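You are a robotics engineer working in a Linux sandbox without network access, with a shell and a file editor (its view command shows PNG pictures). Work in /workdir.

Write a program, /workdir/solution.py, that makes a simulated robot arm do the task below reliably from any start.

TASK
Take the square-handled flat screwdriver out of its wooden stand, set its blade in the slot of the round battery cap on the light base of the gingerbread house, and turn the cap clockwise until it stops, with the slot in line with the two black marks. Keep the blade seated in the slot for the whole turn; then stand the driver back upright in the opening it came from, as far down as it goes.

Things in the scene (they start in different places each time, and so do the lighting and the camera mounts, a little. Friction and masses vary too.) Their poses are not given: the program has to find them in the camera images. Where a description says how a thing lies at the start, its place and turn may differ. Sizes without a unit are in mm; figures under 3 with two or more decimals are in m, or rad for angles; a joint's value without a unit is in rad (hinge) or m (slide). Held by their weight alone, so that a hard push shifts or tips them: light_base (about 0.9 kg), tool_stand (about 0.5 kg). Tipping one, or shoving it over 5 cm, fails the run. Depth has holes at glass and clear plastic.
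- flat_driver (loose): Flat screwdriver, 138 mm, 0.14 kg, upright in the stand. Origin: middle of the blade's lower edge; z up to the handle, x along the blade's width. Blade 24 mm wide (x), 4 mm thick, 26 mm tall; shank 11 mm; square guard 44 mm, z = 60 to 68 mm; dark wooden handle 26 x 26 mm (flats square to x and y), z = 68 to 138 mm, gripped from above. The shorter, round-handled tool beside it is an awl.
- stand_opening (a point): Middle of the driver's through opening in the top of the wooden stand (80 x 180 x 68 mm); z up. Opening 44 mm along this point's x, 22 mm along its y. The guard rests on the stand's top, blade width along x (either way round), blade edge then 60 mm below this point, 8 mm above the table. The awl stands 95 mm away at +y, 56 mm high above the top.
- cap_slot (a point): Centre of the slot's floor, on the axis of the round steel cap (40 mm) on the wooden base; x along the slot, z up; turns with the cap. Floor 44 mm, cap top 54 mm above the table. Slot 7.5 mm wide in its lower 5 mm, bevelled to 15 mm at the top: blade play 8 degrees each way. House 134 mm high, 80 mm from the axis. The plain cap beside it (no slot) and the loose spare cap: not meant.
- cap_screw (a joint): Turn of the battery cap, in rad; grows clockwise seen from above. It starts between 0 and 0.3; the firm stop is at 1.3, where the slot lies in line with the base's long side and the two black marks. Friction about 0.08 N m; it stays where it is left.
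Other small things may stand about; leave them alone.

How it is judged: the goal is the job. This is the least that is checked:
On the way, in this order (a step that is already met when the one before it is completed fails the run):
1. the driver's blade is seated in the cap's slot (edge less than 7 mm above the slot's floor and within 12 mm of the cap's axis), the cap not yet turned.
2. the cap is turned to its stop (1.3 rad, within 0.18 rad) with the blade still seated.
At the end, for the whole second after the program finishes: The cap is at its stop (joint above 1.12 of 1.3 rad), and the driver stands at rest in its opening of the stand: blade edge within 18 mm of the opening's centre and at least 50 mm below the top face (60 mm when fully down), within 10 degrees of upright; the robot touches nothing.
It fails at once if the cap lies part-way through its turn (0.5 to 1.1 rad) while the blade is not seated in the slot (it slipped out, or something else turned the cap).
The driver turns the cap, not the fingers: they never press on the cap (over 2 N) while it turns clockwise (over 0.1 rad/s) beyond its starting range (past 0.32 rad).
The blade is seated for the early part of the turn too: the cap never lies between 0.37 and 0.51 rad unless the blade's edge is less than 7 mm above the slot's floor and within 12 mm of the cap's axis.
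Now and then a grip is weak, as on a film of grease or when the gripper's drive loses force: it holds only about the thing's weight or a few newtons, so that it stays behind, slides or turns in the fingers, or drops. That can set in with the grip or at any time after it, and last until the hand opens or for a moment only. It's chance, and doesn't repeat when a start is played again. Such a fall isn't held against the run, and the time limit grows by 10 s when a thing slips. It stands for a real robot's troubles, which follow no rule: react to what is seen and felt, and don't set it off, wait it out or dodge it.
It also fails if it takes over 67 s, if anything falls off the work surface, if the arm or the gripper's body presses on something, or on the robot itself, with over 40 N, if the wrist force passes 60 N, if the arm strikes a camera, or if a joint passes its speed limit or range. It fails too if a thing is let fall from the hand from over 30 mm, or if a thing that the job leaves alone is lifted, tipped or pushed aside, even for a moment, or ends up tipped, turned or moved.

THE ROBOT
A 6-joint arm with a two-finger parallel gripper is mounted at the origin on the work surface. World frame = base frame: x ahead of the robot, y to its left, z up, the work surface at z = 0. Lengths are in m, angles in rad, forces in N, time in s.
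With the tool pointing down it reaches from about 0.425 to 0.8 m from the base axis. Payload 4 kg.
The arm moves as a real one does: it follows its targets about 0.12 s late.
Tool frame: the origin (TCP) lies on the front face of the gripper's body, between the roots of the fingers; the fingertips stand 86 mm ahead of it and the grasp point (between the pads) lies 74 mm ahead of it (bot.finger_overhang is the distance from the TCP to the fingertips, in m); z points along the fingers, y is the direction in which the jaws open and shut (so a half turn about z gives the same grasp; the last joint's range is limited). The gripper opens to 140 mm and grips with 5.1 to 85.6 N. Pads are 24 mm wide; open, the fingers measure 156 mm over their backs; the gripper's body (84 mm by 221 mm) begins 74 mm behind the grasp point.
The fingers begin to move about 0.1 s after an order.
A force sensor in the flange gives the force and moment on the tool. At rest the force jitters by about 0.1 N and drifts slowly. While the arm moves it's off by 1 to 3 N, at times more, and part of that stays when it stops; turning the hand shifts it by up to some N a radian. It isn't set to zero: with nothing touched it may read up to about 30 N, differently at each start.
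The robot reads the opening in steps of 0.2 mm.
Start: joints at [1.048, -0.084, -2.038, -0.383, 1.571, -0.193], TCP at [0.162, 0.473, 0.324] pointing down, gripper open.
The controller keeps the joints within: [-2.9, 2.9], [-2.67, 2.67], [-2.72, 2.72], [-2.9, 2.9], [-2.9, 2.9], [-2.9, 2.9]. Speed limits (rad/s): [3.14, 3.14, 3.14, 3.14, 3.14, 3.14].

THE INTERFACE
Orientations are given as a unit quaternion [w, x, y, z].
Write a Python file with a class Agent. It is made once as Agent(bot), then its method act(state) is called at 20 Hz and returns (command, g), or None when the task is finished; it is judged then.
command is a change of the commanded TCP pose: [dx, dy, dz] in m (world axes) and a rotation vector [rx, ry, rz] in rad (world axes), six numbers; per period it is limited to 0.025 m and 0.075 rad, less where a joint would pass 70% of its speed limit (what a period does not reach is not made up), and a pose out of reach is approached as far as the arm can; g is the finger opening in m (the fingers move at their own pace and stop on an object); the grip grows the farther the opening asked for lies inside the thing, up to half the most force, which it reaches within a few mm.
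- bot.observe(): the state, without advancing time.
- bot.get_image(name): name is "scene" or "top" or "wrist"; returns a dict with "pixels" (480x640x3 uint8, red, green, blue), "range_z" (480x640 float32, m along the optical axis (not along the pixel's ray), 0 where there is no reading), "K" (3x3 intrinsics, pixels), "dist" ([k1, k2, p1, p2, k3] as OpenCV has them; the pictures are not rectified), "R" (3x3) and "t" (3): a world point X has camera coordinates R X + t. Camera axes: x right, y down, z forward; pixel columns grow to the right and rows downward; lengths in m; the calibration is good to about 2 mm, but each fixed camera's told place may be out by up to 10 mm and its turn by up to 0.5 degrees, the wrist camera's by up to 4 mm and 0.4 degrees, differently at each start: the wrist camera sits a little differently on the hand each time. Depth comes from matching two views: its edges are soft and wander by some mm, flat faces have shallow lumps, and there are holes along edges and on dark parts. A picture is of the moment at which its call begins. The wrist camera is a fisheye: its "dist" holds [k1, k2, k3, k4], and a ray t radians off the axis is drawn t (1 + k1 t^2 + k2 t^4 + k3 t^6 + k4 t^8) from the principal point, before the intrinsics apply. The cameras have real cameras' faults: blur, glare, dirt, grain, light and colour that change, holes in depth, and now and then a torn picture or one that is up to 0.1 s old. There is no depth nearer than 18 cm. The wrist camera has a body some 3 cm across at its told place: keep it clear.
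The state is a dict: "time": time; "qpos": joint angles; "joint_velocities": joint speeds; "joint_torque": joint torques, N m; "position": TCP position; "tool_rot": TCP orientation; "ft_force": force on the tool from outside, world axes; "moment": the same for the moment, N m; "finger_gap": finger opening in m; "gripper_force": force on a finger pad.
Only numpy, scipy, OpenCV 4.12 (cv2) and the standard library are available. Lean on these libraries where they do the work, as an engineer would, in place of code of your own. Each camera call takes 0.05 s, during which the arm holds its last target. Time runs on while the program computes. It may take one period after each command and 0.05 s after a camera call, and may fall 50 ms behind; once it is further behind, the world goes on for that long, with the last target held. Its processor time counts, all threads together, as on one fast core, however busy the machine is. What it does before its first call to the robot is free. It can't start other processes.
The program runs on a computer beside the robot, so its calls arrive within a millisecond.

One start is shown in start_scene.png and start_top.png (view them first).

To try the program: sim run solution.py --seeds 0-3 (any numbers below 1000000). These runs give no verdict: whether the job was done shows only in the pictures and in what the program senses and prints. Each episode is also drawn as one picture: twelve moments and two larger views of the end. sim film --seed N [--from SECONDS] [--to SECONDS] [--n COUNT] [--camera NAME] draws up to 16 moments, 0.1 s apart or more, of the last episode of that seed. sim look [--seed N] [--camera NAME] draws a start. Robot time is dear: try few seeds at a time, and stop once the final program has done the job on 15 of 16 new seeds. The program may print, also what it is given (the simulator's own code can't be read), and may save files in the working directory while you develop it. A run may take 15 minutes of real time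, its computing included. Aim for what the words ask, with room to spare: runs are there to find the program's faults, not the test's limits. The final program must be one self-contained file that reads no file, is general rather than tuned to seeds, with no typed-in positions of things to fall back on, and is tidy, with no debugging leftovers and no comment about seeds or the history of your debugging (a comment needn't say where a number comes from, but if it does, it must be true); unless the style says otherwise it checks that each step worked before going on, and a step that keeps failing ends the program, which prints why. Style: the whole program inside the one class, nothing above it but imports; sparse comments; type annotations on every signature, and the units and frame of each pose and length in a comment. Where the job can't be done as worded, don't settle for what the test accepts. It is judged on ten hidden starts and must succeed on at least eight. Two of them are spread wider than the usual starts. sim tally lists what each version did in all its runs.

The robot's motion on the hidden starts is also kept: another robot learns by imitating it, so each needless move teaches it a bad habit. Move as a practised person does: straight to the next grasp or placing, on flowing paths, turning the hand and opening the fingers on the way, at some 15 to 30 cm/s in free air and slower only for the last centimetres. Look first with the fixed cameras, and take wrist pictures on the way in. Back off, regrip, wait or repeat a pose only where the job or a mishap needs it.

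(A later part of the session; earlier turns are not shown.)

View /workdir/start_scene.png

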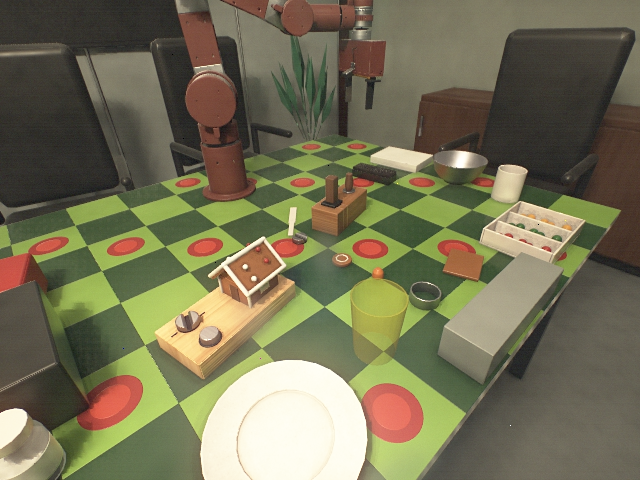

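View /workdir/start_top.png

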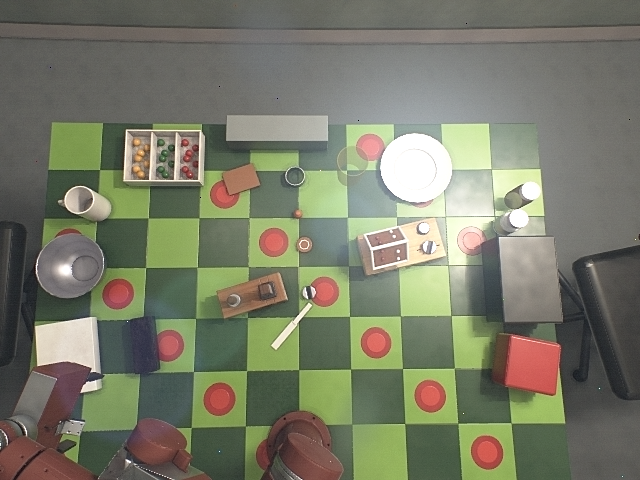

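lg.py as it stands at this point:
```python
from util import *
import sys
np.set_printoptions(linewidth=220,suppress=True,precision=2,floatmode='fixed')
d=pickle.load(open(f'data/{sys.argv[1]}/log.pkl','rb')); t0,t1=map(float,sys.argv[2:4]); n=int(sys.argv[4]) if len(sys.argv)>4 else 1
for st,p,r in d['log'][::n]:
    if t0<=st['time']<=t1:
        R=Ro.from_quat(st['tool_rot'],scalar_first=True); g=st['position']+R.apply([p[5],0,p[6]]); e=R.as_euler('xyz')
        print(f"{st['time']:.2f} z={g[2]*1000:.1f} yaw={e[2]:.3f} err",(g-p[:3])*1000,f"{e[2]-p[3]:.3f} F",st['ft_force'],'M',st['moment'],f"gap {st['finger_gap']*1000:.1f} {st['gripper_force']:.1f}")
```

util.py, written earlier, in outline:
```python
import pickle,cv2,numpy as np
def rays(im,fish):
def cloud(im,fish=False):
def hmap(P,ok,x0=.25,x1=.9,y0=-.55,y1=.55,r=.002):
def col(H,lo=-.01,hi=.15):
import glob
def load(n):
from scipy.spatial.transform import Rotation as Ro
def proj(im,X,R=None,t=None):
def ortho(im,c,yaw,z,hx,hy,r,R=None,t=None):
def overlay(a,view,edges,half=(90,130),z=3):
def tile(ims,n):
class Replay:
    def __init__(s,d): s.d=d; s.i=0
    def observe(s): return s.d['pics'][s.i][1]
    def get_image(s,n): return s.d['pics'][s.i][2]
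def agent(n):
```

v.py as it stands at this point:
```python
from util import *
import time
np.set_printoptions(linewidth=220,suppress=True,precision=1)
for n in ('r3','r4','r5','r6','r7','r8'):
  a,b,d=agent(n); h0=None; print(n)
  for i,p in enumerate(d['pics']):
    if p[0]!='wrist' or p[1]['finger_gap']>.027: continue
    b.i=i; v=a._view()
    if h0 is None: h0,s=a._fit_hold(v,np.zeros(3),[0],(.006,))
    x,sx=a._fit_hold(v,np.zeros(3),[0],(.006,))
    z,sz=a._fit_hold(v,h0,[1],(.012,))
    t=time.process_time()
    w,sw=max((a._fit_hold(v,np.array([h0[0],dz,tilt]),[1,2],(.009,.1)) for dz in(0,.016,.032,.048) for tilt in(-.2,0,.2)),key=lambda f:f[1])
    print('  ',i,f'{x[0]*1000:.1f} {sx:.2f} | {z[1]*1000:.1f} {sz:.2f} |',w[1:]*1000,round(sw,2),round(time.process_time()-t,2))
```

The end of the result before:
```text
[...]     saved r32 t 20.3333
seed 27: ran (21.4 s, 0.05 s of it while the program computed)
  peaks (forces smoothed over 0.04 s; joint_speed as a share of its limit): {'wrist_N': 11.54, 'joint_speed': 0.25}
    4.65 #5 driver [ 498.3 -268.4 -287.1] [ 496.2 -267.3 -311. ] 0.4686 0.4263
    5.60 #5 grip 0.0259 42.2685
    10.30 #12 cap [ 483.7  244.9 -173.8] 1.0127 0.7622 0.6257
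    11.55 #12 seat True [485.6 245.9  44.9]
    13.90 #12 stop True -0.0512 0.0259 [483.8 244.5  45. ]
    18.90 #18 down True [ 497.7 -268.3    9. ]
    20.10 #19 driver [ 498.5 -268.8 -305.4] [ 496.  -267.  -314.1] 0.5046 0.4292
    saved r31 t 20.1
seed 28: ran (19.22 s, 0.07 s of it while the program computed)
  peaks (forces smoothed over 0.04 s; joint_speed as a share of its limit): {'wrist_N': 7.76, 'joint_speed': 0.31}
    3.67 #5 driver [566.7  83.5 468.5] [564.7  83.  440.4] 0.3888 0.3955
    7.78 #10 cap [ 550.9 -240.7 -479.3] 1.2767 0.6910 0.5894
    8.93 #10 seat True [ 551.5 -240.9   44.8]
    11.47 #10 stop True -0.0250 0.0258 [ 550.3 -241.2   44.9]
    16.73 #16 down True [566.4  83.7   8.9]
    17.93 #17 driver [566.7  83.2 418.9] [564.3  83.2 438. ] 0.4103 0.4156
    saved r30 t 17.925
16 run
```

```bash
cd /workdir; show(){ awk "/^seed $1: /{f=1;next} /^seed/{f=0} f" last.txt; }; show 21 | sed -n 5,30p; show 23 | grep " stand \|driver"; show 26 | grep " cap \|driver";  show 24 | grep " cap "; show 20 | grep slide | cut -c1-40 | paste - - - -; python3 lg.py r25 7.8 12 3; cat > v.py <<'E'
from util import *
ims=[]
for n,I in (('r26',(14,15,16)),('r32',(3,4,5)),('r28',(9,10,11))):
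  a,b,d=agent(n)
  for i in I: ims.append(d['pics'][i][2]['pixels'][...,::-1])
cv2.imwrite('a.png',tile(ims,3))
E
python3 v.py
```

View /workdir/a.png

```text
    0.23 #1 mount [-0.135  0.591  1.109  5.428 -0.798 -0.073] 0.7686
    0.33 #2 mount [-0.112  0.541  1.116  5.15  -1.161 -0.055] 0.7666
    2.67 #3 driver [ 559.4  162.5 -396.2] [ 559.4  162.5 -396.2] 0.0000 0.4752
    3.02 #4 driver [ 559.1  160.8 -400.4] [ 560.8  162.2 -390.5] 0.5507 0.4624
    3.38 #5 driver [ 561.2  161.  -336.8] [ 561.9  161.9 -384. ] 0.5539 0.5038
    3.88 #6 driver [ 561.2  160.9 -317. ] [ 562.1  161.5 -385.2] 0.5802 0.4947
    4.83 #6 grip 0.0258 42.7943
    5.33 #7 slide 1.8165 0.5448
    5.92 #8 slide 1.9084 0.6673
    7.12 #9 cap [ 438.6 -175.5 -412.8] 1.3141 0.5847 0.5570
    7.17 #9 slide 2.2025 0.5574
    7.47 #10 cap [ 438.2 -176.8 -412.1] 1.0774 0.5505 0.6218
    7.53 #10 slide 2.2607 0.6210
    7.97 #11 cap [ 438.2 -176.5 -406.4] 1.1690 0.7478 0.6551
    8.03 #11 slide 2.2607 0.6524
    11.88 #11 seat True [ 438.6 -176.5   44.7]
    14.32 #11 stop True -0.0322 0.0258 [ 438.7 -176.3   44.8]
    15.03 #12 slide 1.9084 0.5983
    15.57 #13 slide 1.8504 0.6288
    16.73 #14 stand [ 564.9  164.2 -409.9] 0.3968
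    16.82 #14 slide 1.9084 0.6908
    17.02 #15 stand [ 562.2  162.4 -402.9] 0.4277
    17.12 #15 slide 1.9084 0.6357
    17.32 #16 stand [ 562.1  162.3 -390.8] 0.5053
    17.43 #16 slide 1.9084 0.6042
    17.77 #17 stand [ 561.9  162.3 -396.4] 0.5129
    0.10 #0 survey top stand [0.61  0.23  2.862] 0.6538
    2.73 #3 driver [ 592.4  189.7 -349.9] [ 592.2  191.  -301.4] 0.3134 0.3422
    3.08 #4 driver [ 592.   192.1 -397.2] [ 593.5  192.7 -325.5] 0.3636 0.3182
    3.58 #5 driver [ 592.6  192.8 -374.4] [ 592.6  193.7 -295.7] 0.4583 0.3497
    13.82 #13 stand [ 594.6  191.5 -300.3] 0.4330
    14.12 #14 stand [ 595.   191.7 -282.7] 0.3746
    14.62 #15 stand [ 598.   192.6 -254.5] 0.3445
    14.93 #16 stand [ 598.2  192.3 -247. ] 0.3306
    17.18 #17 driver [ 599.7  193.  -264.9] [ 592.7  193.8 -292.4] 0.4825 0.3729
    2.68 #3 driver [ 564.4  182.5 -388.7] [ 568.3  176.7 -349.1] 0.3047 0.3246
    3.03 #4 driver [ 574.1  175.9 -262.5] [ 577.1  174.  -322.6] 0.3600 0.3364
    3.38 #5 driver [ 569.2  179.1 -276.7] [ 571.4  177.1 -337.5] 0.4026 0.3829
    3.73 #6 driver [ 569.3  178.8 -265.9] [ 571.5  177.1 -335.9] 0.4113 0.4019
    4.23 #7 driver [ 569.   179.  -273.6] [ 571.5  177.2 -334.9] 0.4034 0.3884
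    9.33 #12 cap [ 440.8 -426.9  193.9] 1.1699 0.6593 0.5475
    9.63 #13 cap [ 441.5 -427.6  194.9] 1.1687 0.6646 0.5641
    10.13 #14 cap [ 442.2 -427.6  190.2] 1.1683 0.6686 0.5543
    20.33 #21 driver [ 573.8  177.8 -334. ] [ 570.1  177.8 -352.9] 0.3904 0.3721
    7.28 #8 cap [460.6  82.1  -1.8] 1.0174 0.2609 0.3088
    7.62 #9 cap [460.4  83.4  -6.8] 1.0222 0.3069 0.4861
    8.12 #10 cap [460.2  83.2 -11.5] 1.2975 0.5920 0.6051
    8.47 #11 cap [460.2  83.  -11.1] 1.3500 0.4303 0.5669
    6.17 #7 slide 5.5131 0.5448	    6.78 #8 slide 5.2126 0.6884	    7.97 #9 slide 5.2125 0.5916	    8.32 #10 slide 5.2125 0.7277
    8.82 #11 slide 5.6474 0.6532	    9.12 #12 slide 5.5131 0.6472	    13.43 #13 slide 3.3347 0.6181	    13.97 #14 slide 3.3347 0.6168
    15.07 #15 slide -1.0796 0.6025	    15.38 #16 slide -1.0301 0.6037	    15.88 #17 slide 3.3347 0.6583	
7.83 z=150.3 yaw=2.273 err [ 0.57  2.56 23.88] 0.036 F [-6.85  5.57 -0.71] M [-0.18 -0.11 -0.22] gap 25.8 42.8
8.03 z=124.7 yaw=2.240 err [-0.80  1.43 26.73] 0.006 F [-7.12  5.43 -2.43] M [-0.08 -0.01 -0.23] gap 25.8 42.8
8.18 z=101.8 yaw=2.230 err [ 1.04  0.26 30.51] 0.094 F [-4.81  6.21 -0.97] M [-0.12 -0.11 -0.21] gap 25.8 42.8
8.32 z=73.9 yaw=2.143 err [-0.17  0.99 17.06] 0.157 F [-4.87  4.92 -2.64] M [-0.13 -0.13 -0.25] gap 25.8 42.8
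8.47 z=57.4 yaw=2.001 err [-1.02  1.44  2.42] 0.165 F [-6.82  4.68 -2.91] M [-0.13 -0.10 -0.26] gap 25.8 42.8
8.62 z=54.9 yaw=1.852 err [-0.13  0.87 -0.12] 0.166 F [-5.36  5.50 -2.41] M [-0.13 -0.12 -0.27] gap 25.8 42.8
8.78 z=55.2 yaw=1.702 err [0.36 0.54 0.22] 0.166 F [-5.67  5.72 -2.86] M [-0.14 -0.11 -0.28] gap 25.8 42.8
8.93 z=55.2 yaw=1.552 err [0.35 0.52 0.20] 0.166 F [-5.35  5.21 -1.62] M [-0.13 -0.12 -0.29] gap 25.8 42.8
9.07 z=55.2 yaw=1.402 err [0.37 0.49 0.21] 0.166 F [-4.63  4.46 -2.20] M [-0.15 -0.11 -0.28] gap 25.8 42.8
9.22 z=55.2 yaw=1.252 err [0.41 0.48 0.23] 0.166 F [-4.81  6.03 -2.22] M [-0.12 -0.11 -0.26] gap 25.8 42.8
9.38 z=55.2 yaw=1.102 err [0.43 0.46 0.24] 0.166 F [-4.95  5.38 -1.97] M [-0.12 -0.11 -0.26] gap 25.8 42.8
9.53 z=55.2 yaw=0.952 err [0.44 0.44 0.24] 0.166 F [-3.91  4.89 -1.88] M [-0.11 -0.12 -0.23] gap 25.8 42.8
9.68 z=55.2 yaw=0.802 err [0.45 0.42 0.24] 0.166 F [-4.06  4.56 -1.64] M [-0.12 -0.12 -0.21] gap 25.8 42.8
9.82 z=55.2 yaw=0.652 err [0.47 0.40 0.25] 0.166 F [-3.53  3.88 -2.46] M [-0.11 -0.12 -0.16] gap 25.8 42.8
9.97 z=55.3 yaw=0.502 err [0.49 0.36 0.27] 0.166 F [-4.24  2.59 -3.15] M [-0.11 -0.13 -0.13] gap 25.8 42.8
10.12 z=55.3 yaw=0.352 err [0.50 0.35 0.27] 0.166 F [-4.76  2.91 -1.38] M [-0.10 -0.10 -0.08] gap 25.8 42.8
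10.28 z=55.3 yaw=0.202 err [0.52 0.34 0.28] 0.166 F [-5.12  2.98 -1.85] M [-0.11 -0.12 -0.03] gap 25.8 42.8
10.43 z=55.3 yaw=0.052 err [0.51 0.32 0.27] 0.166 F [-5.16  2.98 -1.83] M [-0.10 -0.12  0.02] gap 25.8 42.8
10.57 z=55.3 yaw=-0.098 err [0.52 0.30 0.27] 0.166 F [-4.74  3.15 -2.58] M [-0.10 -0.13  0.05] gap 25.8 42.8
10.72 z=55.3 yaw=-0.248 err [0.52 0.29 0.27] 0.166 F [-5.61  2.05 -1.37] M [-0.10 -0.12  0.08] gap 25.8 42.8
10.88 z=55.3 yaw=-0.398 err [0.53 0.26 0.28] 0.166 F [-5.25  2.50 -2.32] M [-0.11 -0.13  0.12] gap 25.8 42.8
11.03 z=55.3 yaw=-0.548 err [0.52 0.26 0.28] 0.166 F [-6.53  2.47 -2.22] M [-0.11 -0.13  0.17] gap 25.8 42.8
11.18 z=55.3 yaw=-0.697 err [0.51 0.23 1.27] 0.109 F [-5.48  1.37 -2.64] M [-0.10 -0.14  0.19] gap 25.8 42.8
11.32 z=54.7 yaw=-0.790 err [0.78 0.03 3.38] 0.018 F [-5.95  1.88 -1.85] M [-0.11 -0.13  0.20] gap 25.8 42.8
11.47 z=51.8 yaw=-0.806 err [0.34 0.17 3.18] 0.002 F [-6.52  2.01 -2.30] M [-0.09 -0.12  0.21] gap 25.8 42.8
11.62 z=49.1 yaw=-0.808 err [0.28 0.15 3.17] 0.000 F [-6.49  1.88 -2.00] M [-0.10 -0.12  0.22] gap 25.8 42.8
11.78 z=46.4 yaw=-0.808 err [0.25 0.12 3.20] 0.000 F [-6.13  2.12 -1.58] M [-0.09 -0.12  0.22] gap 25.8 42.8
11.93 z=44.7 yaw=-0.808 err [ 0.91 -0.61  0.00] 0.007 F [-7.63  2.62  5.95] M [0.19 0.30 0.23] gap 25.8 42.8
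```

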